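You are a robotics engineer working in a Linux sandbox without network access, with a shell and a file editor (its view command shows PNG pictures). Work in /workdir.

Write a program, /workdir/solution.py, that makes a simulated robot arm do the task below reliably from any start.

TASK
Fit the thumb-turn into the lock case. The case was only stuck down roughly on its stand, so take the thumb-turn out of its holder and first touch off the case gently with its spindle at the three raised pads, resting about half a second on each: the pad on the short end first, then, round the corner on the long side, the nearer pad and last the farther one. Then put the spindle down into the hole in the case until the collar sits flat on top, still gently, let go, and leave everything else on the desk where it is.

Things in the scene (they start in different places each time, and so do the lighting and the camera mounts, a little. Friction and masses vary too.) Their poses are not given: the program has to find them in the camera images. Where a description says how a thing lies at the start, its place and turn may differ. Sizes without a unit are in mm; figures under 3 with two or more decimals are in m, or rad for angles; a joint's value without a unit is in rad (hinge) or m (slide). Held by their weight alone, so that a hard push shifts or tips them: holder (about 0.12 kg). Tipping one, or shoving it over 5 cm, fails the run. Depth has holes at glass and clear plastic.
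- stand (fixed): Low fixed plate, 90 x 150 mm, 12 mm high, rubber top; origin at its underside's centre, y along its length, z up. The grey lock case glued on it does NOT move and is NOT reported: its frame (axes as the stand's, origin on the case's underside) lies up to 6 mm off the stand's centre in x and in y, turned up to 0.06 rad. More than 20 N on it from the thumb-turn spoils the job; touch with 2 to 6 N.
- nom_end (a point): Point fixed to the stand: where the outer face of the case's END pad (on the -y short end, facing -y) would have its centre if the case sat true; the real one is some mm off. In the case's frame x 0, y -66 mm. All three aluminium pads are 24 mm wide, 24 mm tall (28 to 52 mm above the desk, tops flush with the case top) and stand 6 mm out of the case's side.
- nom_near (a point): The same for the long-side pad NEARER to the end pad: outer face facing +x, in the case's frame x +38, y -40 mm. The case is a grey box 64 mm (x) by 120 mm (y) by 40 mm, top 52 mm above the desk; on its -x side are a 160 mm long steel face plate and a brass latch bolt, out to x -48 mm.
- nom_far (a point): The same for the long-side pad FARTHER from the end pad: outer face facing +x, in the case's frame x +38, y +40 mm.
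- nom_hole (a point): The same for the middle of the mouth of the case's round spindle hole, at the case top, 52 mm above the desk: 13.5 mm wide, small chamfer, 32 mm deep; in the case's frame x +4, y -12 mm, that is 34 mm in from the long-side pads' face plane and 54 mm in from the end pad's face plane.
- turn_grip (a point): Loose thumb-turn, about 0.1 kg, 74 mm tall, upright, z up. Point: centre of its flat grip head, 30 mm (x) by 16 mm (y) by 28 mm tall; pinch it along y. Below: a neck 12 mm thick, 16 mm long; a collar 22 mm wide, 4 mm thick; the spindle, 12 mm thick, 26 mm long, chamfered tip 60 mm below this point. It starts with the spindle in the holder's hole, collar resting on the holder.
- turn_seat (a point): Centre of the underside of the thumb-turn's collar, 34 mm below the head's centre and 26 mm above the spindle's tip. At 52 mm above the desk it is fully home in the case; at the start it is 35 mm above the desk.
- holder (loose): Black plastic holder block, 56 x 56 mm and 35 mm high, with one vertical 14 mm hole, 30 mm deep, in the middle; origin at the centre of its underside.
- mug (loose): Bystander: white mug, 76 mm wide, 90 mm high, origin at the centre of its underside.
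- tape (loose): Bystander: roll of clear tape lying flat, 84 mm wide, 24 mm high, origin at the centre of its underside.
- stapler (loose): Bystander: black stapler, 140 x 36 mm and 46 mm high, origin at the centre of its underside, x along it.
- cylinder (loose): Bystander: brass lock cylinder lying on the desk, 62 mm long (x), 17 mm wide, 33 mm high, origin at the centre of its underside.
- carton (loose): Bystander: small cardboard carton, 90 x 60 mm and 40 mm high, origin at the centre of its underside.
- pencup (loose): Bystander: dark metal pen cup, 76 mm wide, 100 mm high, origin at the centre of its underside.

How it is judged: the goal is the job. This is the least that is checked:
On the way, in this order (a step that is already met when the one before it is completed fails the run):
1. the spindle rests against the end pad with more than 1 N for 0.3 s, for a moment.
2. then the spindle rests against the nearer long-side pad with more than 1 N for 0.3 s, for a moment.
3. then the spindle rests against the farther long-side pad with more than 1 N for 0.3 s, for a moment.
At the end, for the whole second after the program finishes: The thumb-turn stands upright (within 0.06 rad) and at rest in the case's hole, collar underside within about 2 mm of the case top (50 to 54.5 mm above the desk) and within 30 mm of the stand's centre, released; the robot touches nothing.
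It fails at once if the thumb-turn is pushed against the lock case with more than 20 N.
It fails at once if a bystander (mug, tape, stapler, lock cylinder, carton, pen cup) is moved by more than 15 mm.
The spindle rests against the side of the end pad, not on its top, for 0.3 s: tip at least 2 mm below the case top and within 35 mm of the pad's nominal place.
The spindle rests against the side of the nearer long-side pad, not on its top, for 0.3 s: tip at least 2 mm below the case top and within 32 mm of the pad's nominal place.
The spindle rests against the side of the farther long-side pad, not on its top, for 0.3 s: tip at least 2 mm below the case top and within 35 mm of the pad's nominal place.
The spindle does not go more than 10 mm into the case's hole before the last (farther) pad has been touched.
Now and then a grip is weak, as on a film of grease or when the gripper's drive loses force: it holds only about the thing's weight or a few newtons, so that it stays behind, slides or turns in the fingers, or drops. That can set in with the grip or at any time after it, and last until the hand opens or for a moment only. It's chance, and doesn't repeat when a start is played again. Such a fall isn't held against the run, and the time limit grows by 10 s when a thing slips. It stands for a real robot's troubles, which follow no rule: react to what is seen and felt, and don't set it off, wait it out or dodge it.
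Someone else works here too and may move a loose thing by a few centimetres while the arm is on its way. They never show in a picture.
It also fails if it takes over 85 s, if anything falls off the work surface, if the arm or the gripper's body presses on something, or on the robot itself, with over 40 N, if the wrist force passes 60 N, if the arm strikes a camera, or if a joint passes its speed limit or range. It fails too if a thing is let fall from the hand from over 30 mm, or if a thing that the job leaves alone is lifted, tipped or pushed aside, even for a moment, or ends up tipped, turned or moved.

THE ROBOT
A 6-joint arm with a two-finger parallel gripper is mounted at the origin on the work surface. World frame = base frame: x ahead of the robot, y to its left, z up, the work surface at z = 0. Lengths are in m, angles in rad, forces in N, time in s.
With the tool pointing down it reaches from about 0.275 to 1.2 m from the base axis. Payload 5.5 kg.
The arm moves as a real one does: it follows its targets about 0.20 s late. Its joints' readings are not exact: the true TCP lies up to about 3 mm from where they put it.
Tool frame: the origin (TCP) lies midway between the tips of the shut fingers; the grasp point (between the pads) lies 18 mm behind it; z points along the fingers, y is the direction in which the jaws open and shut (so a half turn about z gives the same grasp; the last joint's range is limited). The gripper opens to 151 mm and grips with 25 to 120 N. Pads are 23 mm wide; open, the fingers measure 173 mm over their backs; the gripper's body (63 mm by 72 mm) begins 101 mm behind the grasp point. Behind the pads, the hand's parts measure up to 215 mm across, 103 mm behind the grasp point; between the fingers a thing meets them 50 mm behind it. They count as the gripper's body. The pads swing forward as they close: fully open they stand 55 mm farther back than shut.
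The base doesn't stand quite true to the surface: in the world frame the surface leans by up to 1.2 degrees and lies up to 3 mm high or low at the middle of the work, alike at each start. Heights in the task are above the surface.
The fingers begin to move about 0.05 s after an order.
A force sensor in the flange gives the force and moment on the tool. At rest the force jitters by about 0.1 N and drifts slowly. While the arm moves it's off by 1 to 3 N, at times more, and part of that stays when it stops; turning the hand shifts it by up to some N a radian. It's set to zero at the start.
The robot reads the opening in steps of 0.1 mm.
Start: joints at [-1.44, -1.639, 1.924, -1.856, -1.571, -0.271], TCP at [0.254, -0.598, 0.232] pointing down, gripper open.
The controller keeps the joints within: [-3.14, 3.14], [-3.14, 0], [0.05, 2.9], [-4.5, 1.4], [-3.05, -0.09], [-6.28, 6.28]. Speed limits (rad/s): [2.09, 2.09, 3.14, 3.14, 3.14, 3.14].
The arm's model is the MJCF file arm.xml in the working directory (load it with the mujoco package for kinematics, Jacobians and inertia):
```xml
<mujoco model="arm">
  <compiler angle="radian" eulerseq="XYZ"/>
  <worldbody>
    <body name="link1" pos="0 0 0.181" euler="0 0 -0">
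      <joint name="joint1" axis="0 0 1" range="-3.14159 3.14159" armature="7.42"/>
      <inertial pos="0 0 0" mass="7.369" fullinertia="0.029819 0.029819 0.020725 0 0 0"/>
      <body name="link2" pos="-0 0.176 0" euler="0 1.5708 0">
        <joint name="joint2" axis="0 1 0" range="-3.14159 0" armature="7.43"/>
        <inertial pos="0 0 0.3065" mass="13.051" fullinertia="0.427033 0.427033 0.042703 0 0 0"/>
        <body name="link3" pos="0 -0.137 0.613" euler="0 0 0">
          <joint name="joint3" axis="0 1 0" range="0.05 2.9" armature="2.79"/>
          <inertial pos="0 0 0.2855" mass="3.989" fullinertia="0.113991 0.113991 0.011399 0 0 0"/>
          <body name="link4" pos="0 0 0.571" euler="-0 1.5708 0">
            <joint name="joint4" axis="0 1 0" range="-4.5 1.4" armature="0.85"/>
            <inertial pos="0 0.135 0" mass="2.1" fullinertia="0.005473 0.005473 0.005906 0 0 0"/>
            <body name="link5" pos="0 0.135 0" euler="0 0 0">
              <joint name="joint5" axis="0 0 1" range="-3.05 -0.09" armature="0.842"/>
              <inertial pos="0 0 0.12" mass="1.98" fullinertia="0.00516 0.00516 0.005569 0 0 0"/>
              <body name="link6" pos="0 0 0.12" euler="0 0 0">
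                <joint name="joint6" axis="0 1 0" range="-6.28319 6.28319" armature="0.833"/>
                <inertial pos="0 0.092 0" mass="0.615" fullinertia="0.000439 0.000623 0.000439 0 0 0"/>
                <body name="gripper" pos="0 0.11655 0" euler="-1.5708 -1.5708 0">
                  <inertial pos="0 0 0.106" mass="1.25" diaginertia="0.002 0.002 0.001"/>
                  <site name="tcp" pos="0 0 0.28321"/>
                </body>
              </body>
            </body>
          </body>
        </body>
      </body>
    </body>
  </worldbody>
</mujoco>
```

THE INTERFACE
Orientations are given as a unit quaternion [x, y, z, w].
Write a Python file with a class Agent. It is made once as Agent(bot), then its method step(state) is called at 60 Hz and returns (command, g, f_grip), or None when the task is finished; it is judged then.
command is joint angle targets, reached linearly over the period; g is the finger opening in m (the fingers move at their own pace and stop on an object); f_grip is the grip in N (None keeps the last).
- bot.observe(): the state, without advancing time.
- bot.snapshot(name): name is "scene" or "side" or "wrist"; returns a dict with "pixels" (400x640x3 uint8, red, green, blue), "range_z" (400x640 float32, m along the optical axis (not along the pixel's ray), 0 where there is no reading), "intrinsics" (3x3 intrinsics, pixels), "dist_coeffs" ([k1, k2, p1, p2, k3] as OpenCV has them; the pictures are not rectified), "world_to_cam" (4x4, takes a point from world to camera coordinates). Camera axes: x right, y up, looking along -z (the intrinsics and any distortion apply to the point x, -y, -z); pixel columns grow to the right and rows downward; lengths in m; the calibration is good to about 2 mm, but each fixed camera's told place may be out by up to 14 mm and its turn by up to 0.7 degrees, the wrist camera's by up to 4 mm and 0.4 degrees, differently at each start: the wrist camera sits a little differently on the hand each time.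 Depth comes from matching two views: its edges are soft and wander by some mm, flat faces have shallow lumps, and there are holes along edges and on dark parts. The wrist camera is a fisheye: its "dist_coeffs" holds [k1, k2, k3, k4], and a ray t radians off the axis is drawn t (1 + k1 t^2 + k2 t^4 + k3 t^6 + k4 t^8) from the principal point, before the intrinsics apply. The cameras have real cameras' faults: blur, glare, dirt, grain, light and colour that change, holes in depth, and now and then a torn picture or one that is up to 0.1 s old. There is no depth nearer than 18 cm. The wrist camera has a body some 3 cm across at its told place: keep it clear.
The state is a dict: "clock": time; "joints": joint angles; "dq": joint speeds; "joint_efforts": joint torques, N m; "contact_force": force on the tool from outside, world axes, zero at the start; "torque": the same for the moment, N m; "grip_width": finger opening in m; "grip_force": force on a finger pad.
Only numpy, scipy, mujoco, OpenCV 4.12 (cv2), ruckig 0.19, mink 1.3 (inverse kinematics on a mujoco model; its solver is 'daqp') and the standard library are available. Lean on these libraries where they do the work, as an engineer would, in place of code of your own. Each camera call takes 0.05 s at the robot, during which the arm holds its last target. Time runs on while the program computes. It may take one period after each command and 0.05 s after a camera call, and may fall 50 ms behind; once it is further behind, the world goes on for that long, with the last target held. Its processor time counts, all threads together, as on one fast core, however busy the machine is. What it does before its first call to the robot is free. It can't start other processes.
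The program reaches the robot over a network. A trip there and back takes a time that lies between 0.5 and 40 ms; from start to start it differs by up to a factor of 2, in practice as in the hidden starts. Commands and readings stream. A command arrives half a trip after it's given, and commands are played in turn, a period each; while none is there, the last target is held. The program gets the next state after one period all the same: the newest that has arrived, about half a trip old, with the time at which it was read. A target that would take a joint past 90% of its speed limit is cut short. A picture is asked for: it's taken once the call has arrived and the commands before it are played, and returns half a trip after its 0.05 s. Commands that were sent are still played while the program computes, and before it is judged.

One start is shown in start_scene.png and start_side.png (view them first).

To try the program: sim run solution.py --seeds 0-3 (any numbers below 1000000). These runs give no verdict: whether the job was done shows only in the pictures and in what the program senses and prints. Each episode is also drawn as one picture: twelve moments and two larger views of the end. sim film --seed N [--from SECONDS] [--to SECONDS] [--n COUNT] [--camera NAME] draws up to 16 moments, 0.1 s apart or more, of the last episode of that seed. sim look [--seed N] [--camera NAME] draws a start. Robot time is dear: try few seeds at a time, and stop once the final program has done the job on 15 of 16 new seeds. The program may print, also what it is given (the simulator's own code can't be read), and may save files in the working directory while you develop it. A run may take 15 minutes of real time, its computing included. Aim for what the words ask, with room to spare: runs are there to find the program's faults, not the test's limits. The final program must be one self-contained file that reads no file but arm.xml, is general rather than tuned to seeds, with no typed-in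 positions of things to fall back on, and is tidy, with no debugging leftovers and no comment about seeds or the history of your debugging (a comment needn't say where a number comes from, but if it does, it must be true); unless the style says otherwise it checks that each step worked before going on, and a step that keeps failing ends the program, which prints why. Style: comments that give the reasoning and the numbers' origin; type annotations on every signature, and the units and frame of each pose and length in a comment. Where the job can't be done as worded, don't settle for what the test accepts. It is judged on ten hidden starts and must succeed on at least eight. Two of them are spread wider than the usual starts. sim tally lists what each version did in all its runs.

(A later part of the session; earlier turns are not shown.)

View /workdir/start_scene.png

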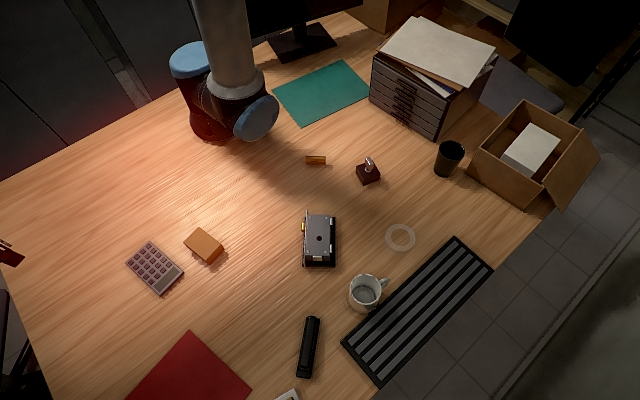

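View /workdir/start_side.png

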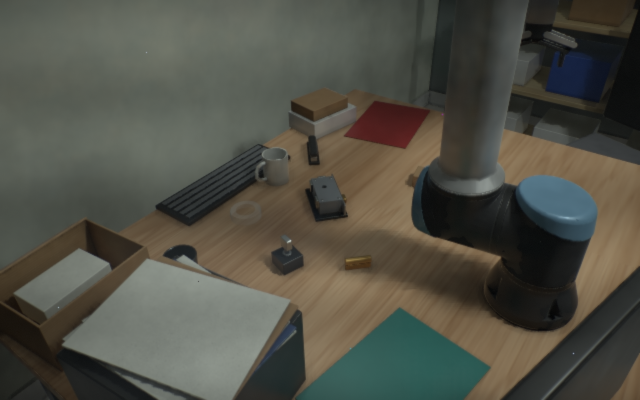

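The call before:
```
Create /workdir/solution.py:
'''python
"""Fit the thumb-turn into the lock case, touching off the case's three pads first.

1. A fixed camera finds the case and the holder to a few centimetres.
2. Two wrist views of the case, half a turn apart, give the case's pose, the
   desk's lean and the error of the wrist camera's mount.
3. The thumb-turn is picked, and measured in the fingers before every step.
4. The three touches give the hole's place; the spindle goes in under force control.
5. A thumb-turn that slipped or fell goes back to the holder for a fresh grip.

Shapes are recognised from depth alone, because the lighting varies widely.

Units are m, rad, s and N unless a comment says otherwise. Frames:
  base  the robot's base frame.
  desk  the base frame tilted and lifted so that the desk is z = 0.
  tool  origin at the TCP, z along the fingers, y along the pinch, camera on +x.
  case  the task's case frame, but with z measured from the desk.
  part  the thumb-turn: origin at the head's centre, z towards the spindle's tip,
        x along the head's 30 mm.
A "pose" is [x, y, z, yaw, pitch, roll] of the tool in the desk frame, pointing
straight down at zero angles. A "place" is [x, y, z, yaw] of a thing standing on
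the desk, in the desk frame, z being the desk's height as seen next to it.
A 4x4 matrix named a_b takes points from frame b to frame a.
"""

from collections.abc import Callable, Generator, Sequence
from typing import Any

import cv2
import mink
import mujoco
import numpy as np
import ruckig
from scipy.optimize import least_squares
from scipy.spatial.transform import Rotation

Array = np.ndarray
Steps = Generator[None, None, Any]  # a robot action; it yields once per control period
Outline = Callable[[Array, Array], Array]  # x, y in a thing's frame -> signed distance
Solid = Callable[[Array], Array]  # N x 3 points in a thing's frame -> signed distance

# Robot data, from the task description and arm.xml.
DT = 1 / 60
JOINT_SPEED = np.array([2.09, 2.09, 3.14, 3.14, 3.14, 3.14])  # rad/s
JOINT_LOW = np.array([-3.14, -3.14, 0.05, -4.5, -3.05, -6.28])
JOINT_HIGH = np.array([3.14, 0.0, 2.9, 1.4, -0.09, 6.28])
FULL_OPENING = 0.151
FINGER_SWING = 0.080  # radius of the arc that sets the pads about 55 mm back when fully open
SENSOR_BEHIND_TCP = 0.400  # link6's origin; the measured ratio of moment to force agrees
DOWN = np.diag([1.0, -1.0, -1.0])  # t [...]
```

    """One depth picture as desk-frame points, with the desk as this picture sees it."""

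    def __init__(self, lens: Lens, depth: Array, desk_cam: Array, desk_within: float) -> None:
        """desk_within: how far from z = 0 the camera's errors can put the desk."""
        self.lens, self.desk_cam = lens, desk_cam
        self.depth = np.where(depth > 0, depth, np.nan)
        self.points = transform(desk_cam, lens.rays * self.depth[..., None])
        sample = self.points[::3, ::3].reshape(-1, 3)
        sample = sample[abs(sample[:, 2]) < desk_within]
        self.plane = np.zeros(3)  # the desk is z = plane . (x, y, 1)
        if len(sample) > 500:
            design = np.c_[sample[:, :2], np.ones(len(sample))]
            self.plane[2] = np.median(sample[:, 2])
            for band in (0.02, 0.01, 0.005, 0.003, 0.002):  # narrowing sheds mats and clutter
                near = abs(design @ self.plane - sample[:, 2]) < band
                self.plane = np.linalg.lstsq(design[near], sample[near, 2], rcond=None)[0]
        self.height = (self.points[..., 2] - self.floor(self.points[..., :2])).astype(np.float32)

    def floor(self, xy: Array) -> Array:
        """The desk's z under desk-frame points (... x 2)."""
        return xy @ self.plane[:2] + self.plane[2]

    def normal(self) -> Array:
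        """The desk's unit normal, desk frame."""
        normal = np.r_[-self.plane[:2], 1.0]
        return normal / np.linalg.norm(normal)

    def obstacles(self, lowest: float, cell: float) -> Array:
        """Desk-frame points (N x 3) at least `lowest` above the desk, z counted from the desk."""
        raised = self.height > lowest
        return thin_out(np.c_[self.points[raised][:, :2], self.height[raised]], cell)

    def level(self, centre: Array, half: float, cell: float, height: float, band: float) -> Array:
        """A square map of a level plane above the desk, rows along desk x, columns along y.

        +1 where a surface lies in the plane, -1 where the camera sees through it,
        0 where it is hidden or has no depth, so that holes in depth count for nothing.
        """
        steps = cell * np.arange(-int(half / cell), int(half / cell) + 1)
        xy = np.dstack(np.meshgrid(steps, steps, indexing="ij")) + centre[:2]
        grid = np.dstack([xy, self.floor(xy) + height])
        pixels = self.lens.project(localize(self.desk_cam, grid))
        over = cv2.remap(self.height, pixels, None, cv2.INTER_NEAREST, borderValue=np.nan) - height
        return (abs(over) < band).astype(np.float32) - (over < -band)


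def correlate(level: Array, cell: float, outline: Outline, radius: float, rim: float,
              yaw: float) -> Array:
    """Score (at most 1) for the outline lying at each cell of a level map with a free rim."""
    steps = cell * np.arange(-int(radius / cell), int(radius / cell) + 1)
    local = np.dstack(np.meshgrid(steps, steps, indexing="ij")) @ turn(yaw)
    distance = outline(local[..., 0], local[..., 1])
    kernel = -np.clip(distance / cell, -1, 1) * np.clip((rim - distance) / cell, 0, 1)
    kernel = (kernel / abs(kernel).sum()).astype(np.float32)
    return cv2.filter2D(level, -1, kernel, borderType=cv2.BORDER_CONSTANT)


def peak(scores: Array, centre: Array, cell: float) -> Array:
    """[score, x, y] of a square score map's maximum, interpolated between cells; desk frame."""
    inner = scores[1:-1, 1:-1]
    row, column = np.add(np.unravel_index(inner.argmax(), inner.shape), 1)
    before, best, after = np.c_[scores[row - 1:row + 2, column], scores[row, column - 1:column + 2]]
    shift = (before - after) / (2 * np.minimum(before + after - 2 * best, -1e-9))
    index = np.array([row, column]) + np.clip(shift, -1, 1) - len(scores) // 2
    return np.r_[best[0], centre[:2] + cell * index]


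def find_outline(view: View, near: Array, height: float, outline: Outline, radius: float,
                 period: float) -> tuple[float, Array]:
    """Score and place of a flat top at `height`, within 60 mm of near (desk frame).

    radius bounds the outline with its rim; period is the turn after which it repeats.
    """
    best = np.r_[0.0, near[:2], 0.0]
    yaw_step = 0.007 / radius  # moves the outline's farthest point by less than the coarse rim
    for half, cell, rim, yaws in (
        (radius + 0.060, radius / 20, 0.008, np.arange(0, period, yaw_step)),
        (radius + 0.008, radius / 70, 0.005, np.linspace(-yaw_step, yaw_step, 9)),
    ):
        centre = best[1:3]
        level = view.level(centre, half, cell, height, 0.0035)
        fits = np.array([
            np.r_[peak(correlate(level, cell, outline, radius, rim, yaw), centre, cell), yaw]
            for yaw in best[3] + yaws
        ])
        best = fits[fits[:, 0].argmax()]
    weights = np.maximum(fits[:, 0] - best[0] + 0.02, 0)  # interpolates between the best yaws
    _, x, y, yaw = weights @ fits / weights.sum()
    return float(best[0]), np.array([x, y, view.floor(np.array([x, y])), yaw])


def find_case(view: View, near: Array) -> tuple[float, Array]:
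    """Score and place of the case near a desk-frame point."""
    return find_outline(view, near, CASE_TOP, case_outline, 0.082, 2 * np.pi)


def find_head(view: View, near: Array, seat_height: float) -> tuple[float, Array]:
    """Score and place of an upright thumb-turn whose collar rests at seat_height."""
    return find_outline(view, near, seat_height + HEAD_ABOVE_SEAT, head_outline, 0.027, np.pi)


def rough_search(view: View) -> tuple[list[Array], list[Array]]:
    """Likeliest desk-frame xy of the case and of the loaded holder in a fixed camera's view."""
    centre, half, cell = np.array([0.6, 0.0]), 0.6, 0.005  # all that the arm reaches ahead of it

    def scores(height: float, outline: Outline, radius: float, yaws: Array) -> Array:
        level = view.level(centre, half, cell, height, 0.008)
        return np.max([correlate(level, cell, outline, radius, 0.015, yaw) for yaw in yaws], 0)

    def two_best(score: Array) -> list[Array]:
        first = peak(score, centre, cell)[1:]
        row, column = np.unravel_index(score.argmax(), score.shape)
        cv2.circle(score, (int(column), int(row)), int(0.06 / cell), -1.0, cv2.FILLED)
        return [first, peak(score, centre, cell)[1:]]

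    case = scores(CASE_TOP, case_outline, 0.090, np.arange(0, np.pi, 0.2))
    holder = scores(HOLDER_TOP, holder_outline, 0.060, np.arange(0, np.pi / 2, 0.4))
    # Soft edges make the small head look lower than it is from this far away.
    head = scores(HOLDER_TOP + HEAD_ABOVE_SEAT - 0.005, head_outline, 0.035, np.arange(0, 3, 0.8))
    return two_best(case), two_best(holder + head)


def fit_solid(points: Array, solid: Solid, start: Array, free: Sequence[int]) -> Array:
    """Refine start, a solid's 4x4 frame among N x 3 points, to put its surface on them.

    free lists what may change, in the solid's own frame: 0-2 shifts, 3-5 turns.
    """
    lever = 0.03  # turns are scaled to the shift they cause this far out
    local = localize(start, points)

    def change(values: Array) -> Array:
        twist = np.zeros(6)
        twist[list(free)] = values
        return frame(cv2.Rodrigues(twist[3:] / lever)[0], twist[:3])

    values = np.zeros(len(free))
    for noise in (0.003, 0.0007):  # first pull in from afar, then down to the depth's grain
        values = least_squares(lambda v: solid(localize(change(v), local)), values, loss="cauchy",
                               f_scale=noise, x_scale=0.005, ftol=1e-4, max_nfev=25).x
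    return start @ change(values)


def at_most(points: Array, count: int) -> Array:
    """An even selection of no more than count points."""
    return points[::len(points) // count + 1]


def part_match(points: Array, any_part: Array) -> float:
    """The share of the points that lie on the thumb-turn posed at any_part, in their frame."""
    return float(np.mean(abs(part_solid(localize(any_part, points))) < 0.0015))


def find_fallen(view: View, case: Array, holder: Array) -> Array | None:
    """desk_part of a thumb-turn lying anywhere in the view, given the case's and holder's place."""
    mask = (view.height > 0.005) & (view.height < 0.125)
    points = view.points[mask]
    mask[mask] = ((case_solid(localize(place_frame(case), points)) > 0.003)
                  & (holder_solid(localize(place_frame(holder), points)) > 0.003))
    blobs = cv2.morphologyEx(mask.astype(np.uint8), cv2.MORPH_OPEN, np.ones((3, 3)))
    count, labels, stats, _ = cv2.connectedComponentsWithStats(cv2.dilate(blobs, np.ones((5, 5))))
    best_match, best = 0.7, None  # a right fit explains most of its blob
    for label in range(1, count):
        if not 400 < stats[label, cv2.CC_STAT_AREA] < 12000:
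            continue
        points = at_most(view.points[(labels == label) & (blobs > 0)], 400)
        middle = points.mean(0)
        axis = np.linalg.svd(points - middle, full_matrices=False)[2][0]
        if not 0.045 < np.ptp(points @ axis) < 0.100:  # the thumb-turn is 74 mm long
            continue
        for z in (axis, -axis):
            across = np.cross(z, view.desk_cam[:3, 3] - middle)
            across /= np.linalg.norm(across)
            facing = np.cross(across, z)
            # The visible surface is about 7 mm off the axis, its centroid 15 mm down from the head.
            origin = middle - 0.007 * facing - 0.015 * z
            for x in (across, facing):  # on the head's flat, or on its edge
                start = frame(np.c_[x, np.cross(z, x), z], origin)
                desk_part = fit_solid(points, part_solid, start, range(6))
                match = part_match(points, desk_part)
                past_collar = np.mean(localize(desk_part, points)[:, 2] > SEAT_Z - 0.005)
                if match > best_match and past_collar > 0.05:
                    best_match, best = match, desk_part
    return best


def fingertip_z(points: Array) -> float:
    """Where the shut fingertips end along tool z, from tool-frame points; truly they end at 0."""
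    x, y, z = points.T
    z = z[(abs(y) < 0.008) & (abs(x - 0.0115) < 0.006) & (z > -0.030) & (z < 0.010)]
    if len(z) < 100:
        return 0.0
    counts, edges = np.histogram(z, bins=20, range=(-0.030, 0.010))
    # The front face is seen evenly along its length; beyond its end only stray points remain.
    even = counts[2:10].mean()
    return float(np.clip(edges[10] + 0.002 * counts[10:].sum() / max(even, 1), -0.005, 0.005))


# ------------------------------------------------------------------------------- robot


class Robot:
    """Cartesian moves, force sensing and pictures, all in the desk frame."""

    def __init__(self, bot: Any) -> None:
        self.bot = bot
        model = mujoco.MjModel.from_xml_path("arm.xml")
        self.commanded = mink.Configuration(model)
        self.scratch = mink.Configuration(model)
        self.task = mink.FrameTask("tcp", "site", position_cost=1.0, orientation_cost=1.0)
        self.base_desk = np.eye(4)  # until the lean is measured
        self.tool_cam = np.eye(4)  # the wrist camera's mount, read at the start
        self.lenses: dict[str, Lens] = {}
        self.state: dict[str, Any] = {}
        self.pose = np.zeros(6)  # the commanded pose
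        self.opening = FULL_OPENING  # the commanded finger opening
        self.zero = np.zeros(6)  # force and moment read with nothing touched, base axes

    def start(self) -> None:
        """Take over the arm's pose and the camera's told mount while the arm is at rest."""
        self.commanded.update(self.state["joints"])
        self.pose = frame_pose(self.tool(), 0.0)
        self.tool_cam = np.linalg.inv(self.snapshot("wrist")["world_to_cam"] @ self.tool())

    def set_desk(self, base_desk: Array) -> None:
        """Change the desk frame without moving the arm."""
        desk_tool = np.linalg.inv(base_desk) @ self.base_desk @ pose_frame(self.pose)
        self.base_desk, self.pose = base_desk, frame_pose(desk_tool, self.pose[3])

    def tool(self) -> Array:
        """desk_tool from the joint readings."""
        self.scratch.update(self.state["joints"])
        base_tool = self.scratch.get_transform_frame_to_world("tcp", "site").as_matrix()
        return np.linalg.inv(self.base_desk) @ base_tool

    def solve(self, configuration: mink.Configuration, pose: Array) -> Array:
        """Move the configuration to a nearby pose and return its joint angles."""
        self.task.set_target(mink.SE3.from_matrix(self.base_desk @ pose_frame(pose)))
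        for _ in range(2):
            step = mink.solve_ik(configuration, [self.task], 1.0, "daqp", 1e-9, limits=[])
            configuration.integrate_inplace(step, 1.0)
        return configuration.q

    def joint_path(self, goal: Array) -> Array:
        """Joint angles at 11 even points of the straight line to a pose; scratch ends there."""
        self.scratch.update(self.commanded.q)
        return np.array([self.solve(self.scratch, p) for p in np.linspace(self.pose, goal, 11)])

    def arm_distance(self, points: Array) -> Array:
        """Distance from base-frame points to the scratch arm's column, upper arm and forearm."""
        body = self.scratch.data.body
        shoulder, elbow, wrist = (body(f"link{i}").xpos for i in (2, 3, 4))
        upper_end = shoulder + 0.613 * body("link2").xmat.reshape(3, 3)[:, 2]  # from arm.xml
        distances = []
        for a, b in ((np.zeros(3), body("link1").xpos), (shoulder, upper_end), (elbow, wrist)):
            along = np.clip((points - a) @ (b - a) / np.sum((b - a) ** 2), 0, 1)
            distances.append(np.linalg.norm(points - a - along[:, None] * (b - a), axis=1))
        return np.min(distances, 0)

    def can_reach(self, goal: Array) -> bool:
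        """Whether a pose keeps the joints in range and the hand and camera off the arm."""
        path = self.joint_path(goal)
        if np.any(path < JOINT_LOW + 0.1) or np.any(path > JOINT_HIGH - 0.1):
            return False
        hand = np.array([[0, 0, 0], [0, 0, -0.14], [0, 0, -0.28], self.tool_cam[:3, 3]])
        hand = transform(self.base_desk @ pose_frame(goal), hand)
        swing = np.abs(np.diff(path, axis=0)).max()  # large near a singularity
        return bool(self.arm_distance(hand).min() > 0.14 and swing < 0.7)

    def move(self, goal: Array, speed: float = 0.5, acceleration: float = 1.3,
             guarded: bool = False) -> Steps:
        """Go straight to a pose. A guarded move backs off and raises Bumped on contact."""
        origin, span = self.pose.copy(), goal - self.pose
        length = max(np.linalg.norm(span[:3]), 1e-6)
        angle = max(np.linalg.norm(span[3:]), 1e-6)
        rate = min(speed / length, 2.2 / angle)  # of the path's share, 1/s
        if length > 0.1 or angle > 0.3:
            joint_slope = 10 * np.abs(np.diff(self.joint_path(goal), axis=0)).max(0) + 1e-6
            rate = min(rate, (0.72 * JOINT_SPEED / joint_slope).min())  # targets are cut at 90%
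        ramp = min(acceleration / length, 5.0 / angle)
        rate, ramp = min(rate, 20.0), min(ramp, 200.0)  # keeps tiny moves well conditioned
        limits, profile = ruckig.InputParameter(1), ruckig.Trajectory(1)
        limits.current_position, limits.target_position = [0.0], [1.0]
        limits.max_velocity, limits.max_acceleration, limits.max_jerk = [rate], [ramp], [10 * ramp]
        ruckig.Ruckig(1).calculate(limits, profile)
        free_force = self.state["contact_force"]
        for time in np.arange(DT, profile.duration + DT, DT):
            self.pose = origin + span * profile.at_time(min(time, profile.duration))[0][0]
            yield
            # Moving puts the reading off by up to 3 N, at times more.
            if guarded and np.linalg.norm(self.state["contact_force"] - free_force) > 7.0:
                self.pose[:3] = self.tool()[:3, 3] - 0.003 * span[:3] / length
                yield from self.move(origin, 0.1)
                raise Bumped("the hand met something on its way in")

    def shift(self, offset: Array, speed: float, acceleration: float = 0.6) -> Steps:
        """Move by a desk-frame offset without turning."""
        yield from self.move(self.pose + np.r_[offset, 0, 0, 0], speed, acceleration)

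    def wait(self, duration: float) -> Steps:
        """Hold the commanded pose."""
        for _ in range(round(duration / DT)):
            yield

    def settle(self) -> Steps:
        """Wait for the lagging arm to arrive, then 0.1 s more, as pictures can be that old."""
        for _ in range(round(0.6 / DT)):
            error = np.abs(self.tool() - pose_frame(self.pose))
            if error[:3, 3].max() < 0.0004 and error[:3, :3].max() < 0.002:
                break
            yield
        yield from self.wait(0.1)

    def tare(self) -> Steps:
        """Zero the force sensor at rest; every move and turn leaves an offset in it."""
        yield from self.settle()
        readings = []
        for _ in range(10):
            readings.append(np.r_[self.state["contact_force"], self.state["torque"]])
            yield
        self.zero = np.mean(readings, 0)

    def force(self) -> Array:
        """The force on the tool since the last tare, desk axes."""
        return (self.state["contact_force"] - self.zero[:3]) @ self.base_desk[:3, :3]

    def side_force(self, lever: float) -> Array:
        """The level force (desk x, y) acting `lever` below the sensor, from its moment.

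        At this lever the moment resolves force about ten times finer than the force reading.
        """
        moment = (self.state["torque"] - self.zero[3:]) @ self.base_desk[:3, :3]
        return np.array([-moment[1], moment[0]]) / lever

    def snapshot(self, camera: str) -> dict[str, Array]:
        """Take a picture, and learn the camera's lens the first time."""
        shot = self.bot.snapshot(camera)
        if camera not in self.lenses:
            self.lenses[camera] = Lens(shot)
        return shot

    def fixed_view(self, camera: str) -> View:
        """The view from the scene or side camera."""
        shot = self.snapshot(camera)
        desk_cam = np.linalg.inv(shot["world_to_cam"] @ self.base_desk)
        return View(self.lenses[camera], shot["range_z"], desk_cam, 0.045)

    def wrist_view(self) -> Steps:
        """Come to rest and return the wrist camera's View."""
        yield from self.settle()
        depth = self.snapshot("wrist")["range_z"]
        return View(self.lenses["wrist"], depth, self.tool() @ self.tool_cam, 0.018)


# --------------------------------------------------------------------------------- job


class Agent:
    """The job, written as a generator that step() advances once per control period."""

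    def __init__(self, bot: Any) -> None:
        self.robot = Robot(bot)
        self.script = self.run()
        self.case = np.zeros(4)  # place
        self.holder = np.zeros(4)  # place
        self.obstacles = np.empty((0, 3))  # desk frame, from a fixed camera
        self.tool_part: Array | None = None  # set while the thumb-turn is held
        self.gripped_at = np.eye(4)  # tool_part just after the grip
        self.last_held = np.zeros(3)  # where the thumb-turn last was, desk frame
        self.contacts: list[Array] = []  # the spindle's axis at each pad touched, desk xy

    def step(self, state: dict[str, Any]) -> tuple[Array, float, float] | None:
        """Joint targets, finger opening and grip force, or None when the job has ended."""
        robot = self.robot
        robot.state = state
        try:
            # The head is 16 mm thick, less about 4 mm that the pads give.
            if self.tool_part is not None and state["grip_width"] < 0.007:
                self.last_held, self.tool_part = robot.tool()[:3, 3], None
                self.script.throw(Dropped("the thumb-turn left the fingers"))
            else:
                next(self.script)
        except StopIteration:
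            return None
        except Failure as reason:
            self.report(f"stopped: {reason}")
            return None
        return robot.solve(robot.commanded, robot.pose), robot.opening, GRIP_FORCE

    def report(self, message: str) -> None:
        """Print a message with the robot's time."""
        print(f"{self.robot.state['clock']:5.1f} s  {message}")

    def run(self) -> Steps:
        """Survey, then grip, touch off and fit, starting over from the grip after a mishap."""
        holder_guesses = yield from self.survey()
        head = yield from self.find_loaded_holder(holder_guesses)
        for _ in range(MAX_GRIPS):
            try:
                try:
                    if head is None:
                        head = yield from self.recover()
                    if head is not None:
                        yield from self.pick_from_holder(head)
                        yield from self.touch_off()
                        yield from self.fit_into_case()
                    if (yield from self.is_fitted()):
                        self.report("done: the thumb-turn is seated in the case")
                        return
                    self.report("the thumb-turn is not seated")
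                except (Slipped, Bumped) as mishap:
                    self.report(str(mishap))
                    if self.tool_part is not None:
                        yield from self.return_to_holder()
            except (Dropped, Bumped) as mishap:
                self.report(str(mishap))
            head = None
        raise Failure(f"the thumb-turn was not fitted in {MAX_GRIPS} attempts")

    # Getting about

    def path_is_clear(self, start: Array, goal: Array, obstacles: Array) -> bool:
        """Whether the hand and what it holds clear everything between two poses."""
        robot = self.robot
        opening = max(robot.opening, robot.state["grip_width"])
        span = np.linalg.norm(goal[:3] - start[:3]) + 0.1 * np.linalg.norm(goal[3:] - start[3:])
        for pose in np.linspace(start, goal, 2 + int(span / 0.03)):
            desk_tool = pose_frame(pose)
            if hand_clearance(desk_tool, opening, obstacles) < 0.018:  # the map is good to 1 cm
                return False
            if self.tool_part is not None:
                tip = transform(desk_tool @ self.tool_part, TIP_Z * UP)
                below = np.linalg.norm(obstacles[:, :2] - tip[:2], axis=1) < 0.035
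                if tip[2] < obstacles[below, 2].max(initial=0.0) + CARRY_GAP - 0.008:
                    return False
        return True

    def travel(self, goal: Array) -> Steps:
        """Go to a pose: straight if that is clear, otherwise over the lowest clear level."""
        robot = self.robot
        ends = np.array([robot.pose[:2], goal[:2]])
        xy = self.obstacles[:, :2]
        nearby = self.obstacles[np.all((xy > ends.min(0) - 0.4) & (xy < ends.max(0) + 0.4), 1)]
        # Soft accelerations add little to the load on the grip.
        pace = (0.5, 1.3) if self.tool_part is None else (0.4, 0.7)
        for level in np.arange(min(robot.pose[2], goal[2]), 0.45, 0.015):
            start, end = robot.pose.copy(), goal.copy()
            start[2], end[2] = max(start[2], level), max(end[2], level)
            if self.path_is_clear(start, end, nearby):
                for pose in (start, end, goal):
                    if not np.allclose(pose, robot.pose):
                        yield from robot.move(pose, *pace)
                return
        raise Failure("no clear way over the things on the desk")

    def look_at(self, xy: Array, yaw: float, height: float, ahead: float = 0.055) -> Steps:
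        """Return a View of a desk-frame point that is `ahead` of the TCP, clear of the fingers."""
        robot = self.robot
        beside = -robot.tool_cam[1, 3]  # the camera's offset; tool y is reversed seen from above
        pose = np.r_[xy[:2] - turn(yaw) @ [ahead, beside], height, yaw, 0, 0]
        while not self.path_is_clear(pose, pose, self.obstacles):
            pose[2] += 0.015
        yield from self.travel(pose)
        return (yield from robot.wrist_view())

    def sight(self, view: View, find: Callable[[View], tuple[float, Array]],
              needed: float) -> Steps:
        """Return (View, place) if find scores well, or None; a bad picture gets two retakes."""
        for retakes_left in (2, 1, 0):
            score, place = find(view)
            if score > needed:
                return view, place
            if retakes_left:
                view = yield from self.robot.wrist_view()
        return None

    # Survey

    def survey(self) -> Steps:
        """Locate the case, calibrate, map obstacles; return guesses at the holder's desk xy."""
        robot = self.robot
        robot.start()
        robot.opening = 0.0  # the shut fingertips serve as a calibration mark
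        overview = robot.fixed_view("scene")
        case_guesses, holder_guesses = rough_search(overview)
        self.map_obstacles(overview)
        yield
        for guess in case_guesses:
            # With the camera on the right first, the half turn passes the far side of the hand.
            view = yield from self.look_at(guess, -np.pi / 2, 0.16)
            first = yield from self.sight(view, lambda v: find_case(v, guess), 0.55)
            if first is not None:
                break
        else:
            raise Failure("the lock case was not found")
        view = yield from self.look_at(first[1], np.pi / 2, robot.pose[2])
        second = yield from self.sight(view, lambda v: find_case(v, first[1]), 0.55)
        if second is None:
            raise Failure("the lock case was not recognised from the second side")
        self.calibrate(first[0], second[0], first[1])
        fixed_camera_error = guess - self.case[:2]
        self.obstacles[:, :2] -= fixed_camera_error
        return [xy - fixed_camera_error for xy in holder_guesses]

    def map_obstacles(self, overview: View) -> None:
        """Keep what stands on the desk, leaving out the robot itself."""
        robot = self.robot
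        points = overview.obstacles(0.025, 0.012)
        hand = robot.tool()[:3, 3]  # also leaves the scratch arm at the joint readings
        on_robot = ((robot.arm_distance(points) < 0.15)
                    | (np.linalg.norm(points[:, :2] - hand[:2], axis=1) < 0.2) & (points[:, 2] > 0.15))
        self.obstacles = points[~on_robot & (points[:, 2] < 0.35)]

    def calibrate(self, first: View, second: View, near: Array) -> None:
        """Correct the camera mount, set the desk frame and place the case.

        A mount error turns with the hand, so two views half a turn apart err in opposite
        directions: their mean is the truth, and half their difference is the error.
        """
        robot = self.robot
        views = (first, second)
        tools = [view.desk_cam @ np.linalg.inv(robot.tool_cam) for view in views]  # base_tool
        normal = first.normal() + second.normal()
        normal /= np.linalg.norm(normal)
        tilt_error = np.cross(second.normal(), normal) @ tools[1][:3, :3]  # tool frame
        robot.tool_cam[:3, :3] = cv2.Rodrigues(tilt_error)[0] @ robot.tool_cam[:3, :3]
        robot.tool_cam[2, 3] -= np.mean([
            fingertip_z(transform(robot.tool_cam, view.lens.rays * view.depth[..., None])
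                        .reshape(-1, 3)) for view in views])

        base_desk = frame(cv2.Rodrigues(np.cross(UP, normal))[0], np.zeros(3))
        tools = [np.linalg.inv(base_desk) @ tool for tool in tools]  # now desk_tool
        places = [find_case(View(view.lens, view.depth, tool @ robot.tool_cam, 0.035), near)[1]
                  for view, tool in zip(views, tools)]
        places[1][3] += 2 * np.pi * round((places[0][3] - places[1][3]) / (2 * np.pi))
        error = (places[1] - places[0]) / 2
        if np.linalg.norm(error[:2]) > 0.009 or abs(error[3]) > 0.04:  # the mount allows 6 mm
            raise Failure("the two views of the lock case disagree")
        robot.tool_cam[:2, 3] -= error[:2] @ tools[1][:2, :2]
        self.case = (places[0] + places[1]) / 2
        base_desk[:3, 3], self.case[2] = self.case[2] * normal, 0.0
        robot.set_desk(base_desk)

    def find_loaded_holder(self, guesses: list[Array]) -> Steps:
        """Return the place of the thumb-turn in its holder, trying each desk xy in turn."""
        self.robot.opening = LOOK_OPENING
        for guess in guesses:
            for ahead in (0.055, 0.005, 0.105):  # someone may have moved it out of the first view
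                view = yield from self.look_at(guess, 0.0, 0.15, ahead)
                centre = guess + [0.055 - ahead, 0.0]
                found = yield from self.sight(view, lambda v: find_head(v, centre, HOLDER_TOP), 0.5)
                if found is not None:
                    self.holder = self.locate_holder(*found)
                    self.last_held = found[1][:3]
                    # The head is about to leave, so it is no longer an obstacle.
                    above = np.linalg.norm(self.obstacles[:, :2] - guess, axis=1) < 0.03
                    self.obstacles[above, 2] = np.minimum(self.obstacles[above, 2], HOLDER_TOP)
                    return found[1]
        raise Failure("the thumb-turn was not found in its holder")

    def locate_holder(self, view: View, near: Array) -> Array:
        """The holder's place, looked for near a place; near itself if it cannot be made out."""
        score, place = find_outline(view, near, HOLDER_TOP, holder_outline, 0.050, np.pi / 2)
        points = view.points[view.height > 0.004]
        points = points[holder_solid(localize(place_frame(place), points)) < 0.008]
        if score < 0.3 or len(points) < 200:
            return near.copy()
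        # Seen from straight above, only the outline fixes the place; from aslant, the sides do.
        sight_line = view.desk_cam[:3, 3] - place[:3]
        if np.linalg.norm(sight_line[:2]) < 0.5 * sight_line[2]:
            return place
        fit = fit_solid(at_most(points, 800), holder_solid, place_frame(place), (0, 1, 2, 5))
        return np.r_[fit[:3, 3], np.arctan2(fit[1, 0], fit[0, 0])]

    # Holding the thumb-turn

    def pick_from_holder(self, head: Array) -> Steps:
        """Grip the thumb-turn standing at this place and draw it straight out."""
        robot = self.robot
        robot.opening = LOOK_OPENING
        yaw = nearest_yaw(head[3], robot.pose[3], np.pi)
        for _ in range(4):  # look again from just above until it is where it was expected
            # 22 mm over the head, which also keeps the fingers above the 100 mm pen cup.
            above = np.r_[head[:2], head[2] + HOLDER_TOP + HEAD_ABOVE_SEAT + 0.022, yaw, 0, 0]
            yield from robot.move(above)
            view = yield from robot.wrist_view()
            found = yield from self.sight(view, lambda v: find_head(v, head, HOLDER_TOP), 0.45)
            if found is None:
                raise Bumped("the thumb-turn is no longer where it was seen")
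            moved, head = np.linalg.norm(found[1][:2] - head[:2]), found[1]
            yaw = nearest_yaw(head[3], yaw, np.pi)
            if moved < 0.004:
                break
            self.report(f"the thumb-turn has been moved by {1000 * moved:.0f} mm")
        else:
            raise Failure("the thumb-turn does not stay in one place")
        self.holder[:3] = head[:3]
        centre = np.r_[head[:2], head[2] + HOLDER_TOP + SEAT_Z]
        desk_part = pose_frame(np.r_[centre, yaw, 0, 0])
        yield from self.grip(np.r_[centre - GRIP_DEPTH * UP, yaw, 0, 0], desk_part)
        yield from robot.shift((SPINDLE_LENGTH + CARRY_GAP) * UP, 0.10, 0.4)
        yield from self.check_grip()
        if robot.state["grip_force"] < 0.6 * GRIP_FORCE:
            raise Slipped(f"the grip has only {robot.state['grip_force']:.0f} N")

    def grip(self, pose: Array, desk_part: Array) -> Steps:
        """Move in to a pose, close on the head at desk_part and check the opening."""
        robot = self.robot
        tool_part = np.linalg.inv(pose_frame(pose)) @ desk_part
        thickness = 2 * abs(tool_part[1, :3]) @ HEAD_HALF
        robot.opening = thickness + 2 * FINGER_GAP
        yield from robot.move(pose, 0.045, 0.5, guarded=True)
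        yield from robot.settle()
        robot.opening = 0.0
        # Squeezing drives the pads about 1 mm forward; yield that much instead of pressing.
        yield from robot.shift(-0.001 * pose_frame(pose)[:3, 2], 0.005)
        yield from robot.wait(0.35)
        width = robot.state["grip_width"]
        if not thickness - 0.007 < width < thickness + 0.003:
            yield from self.let_go(thickness)
            raise Bumped(f"the fingers closed to {1000 * width:.0f} mm, which is not the head")
        self.tool_part = self.gripped_at = tool_part

    def let_go(self, thickness: float) -> Steps:
        """Open around a head of this thickness and back away along the fingers."""
        robot = self.robot
        self.last_held, self.tool_part = robot.pose[:3].copy(), None
        robot.opening = thickness + 2 * FINGER_GAP
        yield from robot.wait(0.35)
        if robot.state["grip_width"] < thickness + FINGER_GAP:
            yield from robot.wait(0.7)
        if robot.state["grip_width"] < thickness + FINGER_GAP:
            raise Failure("the fingers did not open")
        yield from robot.shift(-0.05 * pose_frame(robot.pose)[:3, 2], 0.15, 1.0)

    def measure_in_hand(self) -> Steps:
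        """Update tool_part from a wrist picture, and return that View.

        Between flat pads the head can only slide in tool x and z and turn about tool y.
        """
        robot = self.robot
        for _ in range(3):
            view = yield from robot.wrist_view()
            desk_tool = view.desk_cam @ np.linalg.inv(robot.tool_cam)
            pinch = int(abs(self.tool_part[1, :3]).argmax())  # the part's axis along tool y
            seen = view.points[view.height > 0.004]
            local = localize(desk_tool, seen)
            between = ((abs(local[:, 1]) < HEAD_HALF[pinch] - 0.003)
                       & (np.hypot(local[:, 0], local[:, 2]) < 0.075) & (local[:, 2] > -0.045))
            seen = seen[between]
            seen = seen[(case_solid(localize(place_frame(self.case), seen)) > 0.003)
                        & (holder_solid(localize(place_frame(self.holder), seen)) > 0.003)]
            if len(seen) < 100:
                continue
            points = at_most(localize(desk_tool, seen), 700)
            free = (1 - pinch, 2, 3 + pinch)
            fit = fit_solid(points, part_solid, self.tool_part, free)
            if part_match(points, fit) < 0.8:  # it may have moved too far for a local fit
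                few = at_most(points, 100)
                starts = [frame(cv2.Rodrigues(np.array([0, pitch, 0.0]))[0] @ fit[:3, :3], (x, 0, z))
                          for pitch in np.arange(-0.9, 0.91, 0.15)
                          for x in np.arange(-0.012, 0.013, 0.006)
                          for z in np.arange(-0.026, 0.013, 0.004)]
                start = min(starts, key=lambda s: abs(part_solid(localize(s, few))).mean())
                fit = max(fit, fit_solid(points, part_solid, start, free),
                          key=lambda candidate: part_match(points, candidate))
            if part_match(points, fit) > 0.6:
                self.tool_part = fit
                return view
        self.report("the thumb-turn cannot be made out in the fingers; keeping its last pose")
        return view

    def check_grip(self) -> Steps:
        """Measure the held thumb-turn, and raise Slipped if it has moved more than a little."""
        yield from self.measure_in_hand()
        slide = np.linalg.norm(self.tool_part[:3, 3] - self.gripped_at[:3, 3])
        tilt = np.arccos(np.clip(self.tool_part[:3, 2] @ self.gripped_at[:3, 2], -1, 1))
        if slide > 0.006 or tilt > 0.12:  # anything less is made up for by upright_pose
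            raise Slipped(f"the thumb-turn slid {1000 * slide:.0f} mm and turned {tilt:.2f} rad")

    def upright_pose(self, tip: Array, yaw: float) -> Array:
        """The pose at this yaw that holds the thumb-turn upright, its tip at a desk-frame point."""
        pose = np.array([0, 0, 0, yaw, np.arctan2(self.tool_part[0, 2], self.tool_part[2, 2]), 0])
        pose[:3] = tip - transform(pose_frame(pose) @ self.tool_part, TIP_Z * UP)
        return pose

    def tip(self) -> Array:
        """The spindle's tip, desk frame, from the joint readings."""
        return transform(self.robot.tool() @ self.tool_part, TIP_Z * UP)

    # Touching off

    def on_case(self, xy: Array, height: float) -> Array:
        """A case-frame point in the desk frame."""
        return transform(place_frame(self.case), np.r_[xy, height])

    def touch_off(self) -> Steps:
        """Touch the pads that remain, and correct the case's place from the three contacts.

        The hand turns so that each pad pushes along the pinch. In that direction the fingers
        centre the spindle, so a contact is exact and stays valid after a fresh grip.
        """
        robot = self.robot
        level = CASE_TOP - TOUCH_DEPTH
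        beside_case = False
        for name, face, normal in PADS[len(self.contacts):]:
            outward = turn(self.case[3]) @ normal
            yaw = nearest_yaw(np.arctan2(outward[1], outward[0]) + np.pi / 2, robot.pose[3], np.pi)
            standoff = face + (SPINDLE_RADIUS + STANDOFF) * normal
            if not beside_case:
                yield from self.travel(
                    self.upright_pose(self.on_case(standoff, CASE_TOP + CARRY_GAP), yaw))
                yield from self.check_grip()
            elif name == "near":  # round the corner, where the two standoff lines cross
                corner = np.array([standoff[0], PADS[0][1][1] - SPINDLE_RADIUS - STANDOFF])
                yield from robot.move(self.upright_pose(
                    self.on_case(corner, level), (robot.pose[3] + yaw) / 2), 0.15, 0.7, True)
            yield from robot.move(self.upright_pose(self.on_case(standoff, level), yaw),
                                  0.15 if beside_case else 0.06, 0.6, guarded=True)
            if beside_case:
                yield from self.check_grip()
            beside_case = True
            for _ in range(2):
                # The cameras place a pad to about 1 mm; the last 3 mm are felt for.
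                start = face + (SPINDLE_RADIUS + 0.003) * normal
                yield from robot.move(self.upright_pose(self.on_case(start, level), yaw), 0.03, 0.4)
                contact = yield from self.press_pad(name, outward)
                if contact is not None:
                    self.contacts.append(contact)
                yield from robot.move(self.upright_pose(self.on_case(standoff, level), yaw), 0.05)
                if contact is not None:
                    break
                yield from self.check_grip()
            else:
                raise Failure(f"the {name} pad could not be touched")
        if beside_case:
            yield from robot.shift((TOUCH_DEPTH + 0.012) * UP, 0.1, 0.4)

    def press_pad(self, name: str, outward: Array) -> Steps:
        """Rest the spindle on a pad; return its desk xy at first contact, or None on a miss.

        outward is the pad's unit normal, desk xy.
        """
        robot = self.robot
        yield from robot.tare()
        lever = SENSOR_BEHIND_TCP + robot.pose[2] - self.tip()[2] - TOUCH_DEPTH / 2
        start = robot.pose[:2].copy()
        contact, resting = None, []
        for _ in range(round(4.0 / DT)):
            push = robot.side_force(lever) @ outward
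            if contact is None and push > 0.3:
                contact = self.tip()[:2]
            # Arm and fingers give about 3.5 N/mm sideways, so the 0.2 s of lag at 3.5 mm/s
            # carries the force close to its target; a slow servo does the rest.
            speed = 0.0035 if contact is None else 0.0004 * (TOUCH_FORCE - push)
            robot.pose[:2] -= outward * speed * DT
            resting = [*resting, push] if 2.0 < push < 6.0 else []
            if len(resting) * DT >= 0.55:
                self.report(f"rested on the {name} pad with {np.mean(resting):.1f} N")
                return contact
            if np.linalg.norm(robot.pose[:2] - start) > 0.010 or np.linalg.norm(robot.force()) > 10:
                break
            yield
        return None

    def touched_hole(self) -> Array:
        """The hole's mouth in the desk frame, from the three contacts."""
        end, near, far = self.contacts
        x_seen, y_seen = turn(self.case[3]).T
        yaw = self.case[3] - np.arctan2((far - near) @ x_seen, (far - near) @ y_seen)
        x_axis, y_axis = turn(yaw).T
        # Each contact lies a spindle's radius outside its pad's face.
        x = near @ x_axis - SPINDLE_RADIUS - (PADS[1][1][0] - HOLE[0])
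        y = end @ y_axis + SPINDLE_RADIUS + (HOLE[1] - PADS[0][1][1])
        mouth = np.r_[x * x_axis + y * y_axis, CASE_TOP]
        if np.linalg.norm(mouth - self.on_case(HOLE, CASE_TOP)) > 0.005:
            raise Failure("the touches and the camera disagree about the hole")
        return mouth

    # Putting the spindle into a hole

    def fit_into_case(self) -> Steps:
        """Carry the thumb-turn over the hole that the touches gave, seat it and let go."""
        robot = self.robot
        mouth = self.touched_hole()
        yaw = nearest_yaw(self.case[3] + np.pi / 2, robot.pose[3], np.pi)
        if np.linalg.norm(self.tip() - mouth) > 0.09:  # coming from the holder, not the far pad
            yield from self.travel(self.upright_pose(mouth + CARRY_GAP * UP, yaw))
        yield from self.measure_in_hand()
        yield from robot.move(self.upright_pose(np.r_[self.tip()[:2], mouth[2] + 0.012], yaw), 0.1)
        yield from robot.move(self.upright_pose(mouth + 0.012 * UP, yaw), 0.15, 0.7, guarded=True)
        yield from self.insert(mouth, "case")

    def insert(self, mouth: Array, name: str) -> Steps:
        """From just above a hole's mouth (desk frame), seat the thumb-turn in it and let go."""
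        robot = self.robot
        yaw = robot.pose[3]
        # The chamfers catch about 2 mm. Further tries go along tool x first, where the
        # spindle's place is only seen, while along y the fingers centre it.
        for offset in ((0, 0), (0, 0), (1, 0), (-1, 0), (0, 1), (0, -1), (2, 0), (-2, 0)):
            yield from self.measure_in_hand()
            aim = mouth + np.r_[turn(yaw) @ offset * 0.0025, 0.0025]
            yield from robot.move(self.upright_pose(aim, yaw), 0.04, 0.4)
            yield from self.press_down(mouth[2])
            yield from self.measure_in_hand()  # in a weak grip the hand can sink on its own
            depth = mouth[2] - self.tip()[2]
            if depth > SPINDLE_LENGTH - 0.002:
                self.report(f"seated in the {name}, spindle {1000 * depth:.1f} mm in")
                yield from self.let_go(2 * abs(self.tool_part[1, :3]) @ HEAD_HALF)
                return
            self.report(f"the spindle stopped {1000 * depth:.1f} mm into the {name}")
            yield from robot.shift((max(depth, 0.0) + 0.008) * UP, 0.05, 0.4)
        raise Failure(f"the spindle does not go into the {name}'s hole")

    def press_down(self, mouth_z: float) -> Steps:
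        """Lower the spindle, giving way sideways, until it stops or is as deep as it can be.

        The arm gives only about 10 N/mm vertically and lags by 0.2 s, so it goes slowly
        wherever contact is due: at the mouth, and before the collar lands.
        """
        robot = self.robot
        yield from robot.tare()
        force, depths, touching = np.zeros(3), [], False
        for _ in range(round(12.0 / DT)):
            force += 0.4 * (robot.force() - force)  # takes the edge off the jitter
            depth = mouth_z - self.tip()[2]
            sent = depth + robot.tool()[2, 3] - robot.pose[2]  # the commanded depth
            if force[2] > 1.0 and not touching:
                robot.pose[2] += max(sent - depth - 0.0003, 0.0)  # take back what the arm lags by
            touching = force[2] > (0.6 if touching else 1.0)
            if touching:
                speed = 0.0002 * (TOUCH_FORCE - force[2])
            elif sent < 0.004:
                speed = 0.004
            else:
                speed = 0.010 if sent < SPINDLE_LENGTH - 0.002 else 0.002
            robot.pose[2] -= speed * DT
            robot.pose[:2] += 0.0006 * DT * (force[:2] - np.clip(force[:2], -0.5, 0.5))
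            depths = [*depths, depth] if force[2] > 2.0 else []
            home = depth > SPINDLE_LENGTH - 0.0015
            patience = round((0.2 if home else 0.8) / DT)  # sliding down a chamfer is slow
            if len(depths) > patience and depths[-1] - depths[-patience] < 0.00015:
                return
            if depth > SPINDLE_LENGTH + 0.002:
                return
            yield

    def is_fitted(self) -> Steps:
        """Return whether the head is seen upright over the hole, at the seated height."""
        self.robot.opening = LOOK_OPENING
        mouth = self.on_case(HOLE, CASE_TOP)
        view = yield from self.look_at(mouth, self.robot.pose[3], 0.16)
        found = yield from self.sight(view, lambda v: find_head(v, mouth, CASE_TOP), 0.45)
        return found is not None and np.linalg.norm(found[1][:2] - mouth[:2]) < 0.004

    # Recovery

    def return_to_holder(self) -> Steps:
        """Stand the held thumb-turn in the holder, however it sits in the fingers."""
        robot = self.robot
        mouth = self.holder[:3] + HOLDER_TOP * UP
        if np.linalg.norm(self.tip()[:2] - mouth[:2]) > 0.03:  # it may have been moved meanwhile
            yaw = self.roomiest_yaw(mouth)
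            aslant = abs(self.upright_pose(mouth, yaw)[4]) > 0.4
            back = np.zeros(2) if aslant else turn(yaw) @ [0.04, 0.0]  # from under the fingers
            yield from self.travel(self.upright_pose(mouth + np.r_[-back, CARRY_GAP], yaw))
            view = yield from self.measure_in_hand()
            self.holder = self.locate_holder(view, self.holder)
            mouth = self.holder[:3] + HOLDER_TOP * UP
        above = self.upright_pose(mouth + 0.012 * UP, robot.pose[3])
        yield from robot.move(above, 0.1, 0.5, guarded=True)
        yield from self.insert(mouth, "holder")

    def roomiest_yaw(self, mouth: Array) -> float:
        """A yaw, near the present one, at which the hand has room to seat the part at mouth."""
        robot = self.robot
        others = self.obstacles[np.linalg.norm(self.obstacles[:, :2] - mouth[:2], axis=1) > 0.045]
        options = []
        for yaw in robot.pose[3] + np.arange(-8, 9) * np.pi / 8:
            pose = self.upright_pose(mouth - SPINDLE_LENGTH * UP, yaw)
            room = hand_clearance(pose_frame(pose), 0.046, others)
            if room > 0.005 and abs(yaw) < 4.2:
                options.append((0.005 * abs(yaw - robot.pose[3]) - min(room, 0.04), yaw, pose))
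        for _, yaw, pose in sorted(options, key=lambda option: option[0]):
            if robot.can_reach(pose):
                return yaw
        raise Failure("there is no room to put the thumb-turn back in its holder")

    def recover(self) -> Steps:
        """Find the thumb-turn after it left the hand and return its place in the holder.

        Returns None if it has dropped into the case's hole after the last pad was touched.
        """
        robot = self.robot
        yield from robot.shift(max(0.11 - robot.pose[2], 0.0) * UP, 0.2, 1.0)
        mouth = self.on_case(HOLE, CASE_TOP)
        for quarter_turns in (0, 0, 2, 1, -2):  # the case or the fingers may hide it from a side
            near_holder = np.linalg.norm(self.last_held[:2] - self.holder[:2]) < 0.05
            if quarter_turns == 0 and near_holder:
                robot.opening, height, ahead = LOOK_OPENING, 0.15, 0.055
            else:  # wide open, the fingers are out of the picture
                robot.opening, height, ahead = FULL_OPENING, 0.17, 0.02
            yaw = nearest_yaw(robot.pose[3] + quarter_turns * np.pi / 2, robot.pose[3], 2 * np.pi)
            view = yield from self.look_at(self.last_held, yaw, height, ahead)
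            score, head = find_head(view, self.holder, HOLDER_TOP)
            if score > 0.5:
                return head
            score, head = find_head(view, mouth, CASE_TOP)
            if score > 0.5 and np.linalg.norm(head[:2] - mouth[:2]) < 0.004:
                if len(self.contacts) < len(PADS):
                    raise Failure("the thumb-turn fell into the case before the pads were touched")
                return None
            desk_part = find_fallen(view, self.case, self.holder)
            if desk_part is not None:
                yield from self.pick_fallen(view, desk_part)
                yield from self.return_to_holder()
                return (yield from self.recover())
        raise Failure("the thumb-turn was lost and cannot be found")

    def plan_fallen_grip(self, view: View, desk_part: Array) -> Array:
        """A pose that grips a fallen thumb-turn.

        A lying part has to swing through a right angle. The hand takes about half of that
        by leaning over the head end now, and the rest by leaning the other way at the holder.
        """
        robot = self.robot
        floor = float(view.floor(desk_part[:2, 3]))
        near = view.obstacles(0.005, 0.004)
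        near = near[(near[:, 2] < 0.125)
                    & (np.linalg.norm(near[:, :2] - desk_part[:2, 3], axis=1) < 0.15)]
        near = near[part_solid(localize(desk_part, near + floor * UP)) > 0.005]
        far = np.linalg.norm(self.obstacles[:, :2] - desk_part[:2, 3], axis=1) > 0.10
        obstacles = np.r_[near, self.obstacles[far]]
        pinch = int(abs(desk_part[2, :2]).argmin())  # the head's more level axis
        opening = 2 * (HEAD_HALF[pinch] + FINGER_GAP)
        spindle = desk_part[:3, 2]
        options = []
        for y in (desk_part[:3, pinch], -desk_part[:3, pinch]):
            for swing in np.arange(-1.1, 1.11, 0.1):  # the hand's lean at the holder
                z = Rotation.from_rotvec(-swing * y).apply(spindle)
                lean = np.arccos(-z[2])
                if lean > 0.95:
                    continue
                for depth in (0.014, 0.011, 0.008, 0.005):
                    # Aiming a little towards the spindle lowers the pads' far corner less.
                    tcp = desk_part[:3, 3] + depth * z + 0.003 * np.sin(lean) * (spindle + UP)
                    desk_tool = frame(np.c_[np.cross(y, z), y, z], tcp - floor * UP)
                    if hand_clearance(desk_tool, opening, obstacles) > 0.0015:
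                        desk_tool[2, 3] += floor
                        # With a negative swing the camera is below the hand and sees less.
                        cost = max(lean, abs(swing)) + 0.4 * (swing < -0.2) - 20 * depth
                        options.append((cost, frame_pose(desk_tool, robot.pose[3])))
                        break
        for _, pose in sorted(options, key=lambda option: option[0]):
            if robot.can_reach(pose):
                return pose
        raise Failure("the fallen thumb-turn lies where the fingers cannot grip it")

    def pick_fallen(self, view: View, desk_part: Array) -> Steps:
        """Pick up the thumb-turn lying at desk_part."""
        robot = self.robot
        self.report("picking up the fallen thumb-turn")
        pose = self.plan_fallen_grip(view, desk_part)
        part_tool = np.linalg.inv(desk_part) @ pose_frame(pose)
        robot.opening = LOOK_OPENING
        yield from self.travel(pose - np.r_[0.045 * pose_frame(pose)[:3, 2], 0, 0, 0])
        # The arm's errors change as the hand leans, so look again from here.
        view = yield from robot.wrist_view()
        points = view.points[view.height > 0.003]
        points = points[part_solid(localize(desk_part, points)) < 0.005]
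        if len(points) < 100:
            raise Bumped("the fallen thumb-turn is no longer where it was seen")
        fit = fit_solid(at_most(points, 600), part_solid, desk_part, range(3))
        yield from self.grip(frame_pose(fit @ part_tool, pose[3]), fit)
        yield from robot.shift(0.04 * UP, 0.1, 0.4)
        yield from self.measure_in_hand()
```

```bash
cd /workdir; cat > dev/hook.py <<'E'

# ---- development wrapper (not part of the solution)
import pickle, time, traceback, os
_A=Agent
DROP=None
class Agent(_A):
    def __init__(s,bot):
        s.log=[];s.shots=[]
        class B:
            def snapshot(_,n):
                a=bot.snapshot(n);s.shots.append(dict(a,cam=n,t=s.robot.state['clock'],tool=s.robot.tool(),tool_cam=s.robot.tool_cam.copy(),case=s.case.copy(),holder=s.holder.copy(),tool_part=s.tool_part));return a
        _A.__init__(s,B());s.drop=None;s.lastp=None
    def sight(s,view,find,needed):
        def f(v):
            r=find(v);s.sc.append('%.2f'%r[0]);return r
        return (yield from _A.sight(s,view,f,needed))
    sc=[];ih=[]
    def measure_in_hand(s):
        v=yield from _A.measure_in_hand(s);T=s.tool_part
        s.ih.append('(%.1f %.1f %.2f)'%(T[0,3]*1e3,T[2,3]*1e3,np.arctan2(T[0,2],T[2,2])));return v
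    def touched_hole(s):
        m=_A.touched_hole(s);s.report('touch-vision %s'%np.round(1e3*(m-s.on_case(HOLE,CASE_TOP))[:2]@turn(s.case[3]),2));return m
    def step(s,st):
        try: r=_A.step(s,st)
        except Exception: traceback.print_exc();print(traceback.format_exc());r=None
        R=s.robot
        if r is not None: r=inject(s,st,r)
        s.log.append(np.r_[st['clock'],R.pose[:3],R.tool()[:3,3],st['contact_force'],st['torque'],st['grip_width'],st['grip_force']])
        if r is None:
            n=f'data/r_{time.time():.3f}.pkl';print(n,'scores',*s.sc,'case',s.case.round(3),'holder',s.holder.round(3),'cam',(R.tool_cam[:3,3]*1e3).round(1),'z %.4f'%transform(R.base_desk,s.case[:3])[2]);print('inhand',*s.ih)
            pickle.dump(dict(log=s.log,shots=s.shots,obst=s.obstacles),open(n,'wb'))
        return r
def inject(s,st,r): return r
E
cat > dev/t_rough.py <<'E'
import sys,glob,pickle,time;sys.path.insert(0,'.')
from solution import *
import solution
np.set_printoptions(precision=3,suppress=True)
pk=solution.peak
def P(*a):
    r=pk(*a);print(r,end=' ');return r
solution.peak=P
for f in sorted(glob.glob('data/s[012]_*')):
    d=pickle.load(open(f,'rb'));a=d['scene'][0] if 'scene' in d else d['shots'][0]
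    L=Lens(a);t=time.time();v=View(L,a['range_z'],np.linalg.inv(a['world_to_cam']),.045);rough_search(v);print(time.time()-t,len(v.obstacles(.025,.012)))
for f in sorted(glob.glob('data/s1_*')):
    a=[a for a in pickle.load(open(f,'rb'))['shots'] if a['tag']=='g'][-1];L=Lens(a)
    print(fingertip_z(transform(np.linalg.inv(a['world_to_cam']@a['T']),L.rays*a['range_z'][...,None]).reshape(-1,3)))
E
python dev/t_rough.py
```

```text
New file created successfully at /workdir/solution.py
```

```text
[ 0.838  0.549 -0.099] [0.4   0.625 0.424] [1.61  0.451 0.144] [ 1.418  0.362 -0.286] 0.1207268238067627 4970
[ 0.93   0.493 -0.115] [0.429 0.62  0.441] [1.629 0.492 0.179] [ 1.372  0.366 -0.281] 0.11345648765563965 5026
[ 0.931  0.625 -0.072] [0.391 0.66  0.41 ] [1.675 0.606 0.166] [ 1.38   0.341 -0.311] 0.11211824417114258 5029
[ 0.912  0.618 -0.064] [0.394 0.645 0.419] [1.673 0.594 0.117] [ 1.337  0.401 -0.268] 0.11042952537536621 5256
[ 0.813  0.457 -0.   ] [0.309 0.482 0.057] [1.676 0.409 0.234] [ 1.361  0.273 -0.186] 0.11743474006652832 4906
[ 0.838  0.549 -0.099] [0.4   0.625 0.424] [1.61  0.451 0.144] [ 1.418  0.362 -0.286] 0.10910773277282715 4970
[ 0.93   0.493 -0.115] [0.429 0.62  0.441] [1.629 0.492 0.179] [ 1.372  0.366 -0.281] 0.10799360275268555 5026
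[0.894 0.546 0.023] [0.376 0.662 0.429] [1.67  0.62  0.289] [ 1.351  0.384 -0.27 ] 0.1041574478149414 5683
[ 0.88   0.617 -0.071] [0.364 0.658 0.422] [1.525 0.574 0.378] [ 1.406  0.383 -0.283] 0.10850906372070312 5273
[ 0.949  0.6   -0.022] [0.38  0.645 0.397] [1.732 0.405 0.226] [ 1.339  0.335 -0.305] 0.10880899429321289 5146
[ 0.867  0.654 -0.111] [0.34  0.681 0.4  ] [1.593 0.537 0.262] [ 1.397  0.407 -0.286] 0.10793733596801758 4607
[ 0.857  0.534 -0.054] [0.309 0.692 0.426] [1.617 0.627 0.348] [ 1.411  0.405 -0.268] 0.10581135749816895 5740
[0.875 0.54  0.1  ] [0.393 0.628 0.483] [1.659 0.599 0.322] [ 1.384  0.409 -0.277] 0.10853219032287598 5138
-0.0012775919732441448
-0.002028070175438594
-0.004807017543859648
-0.0006223564954682768
-0.005
```

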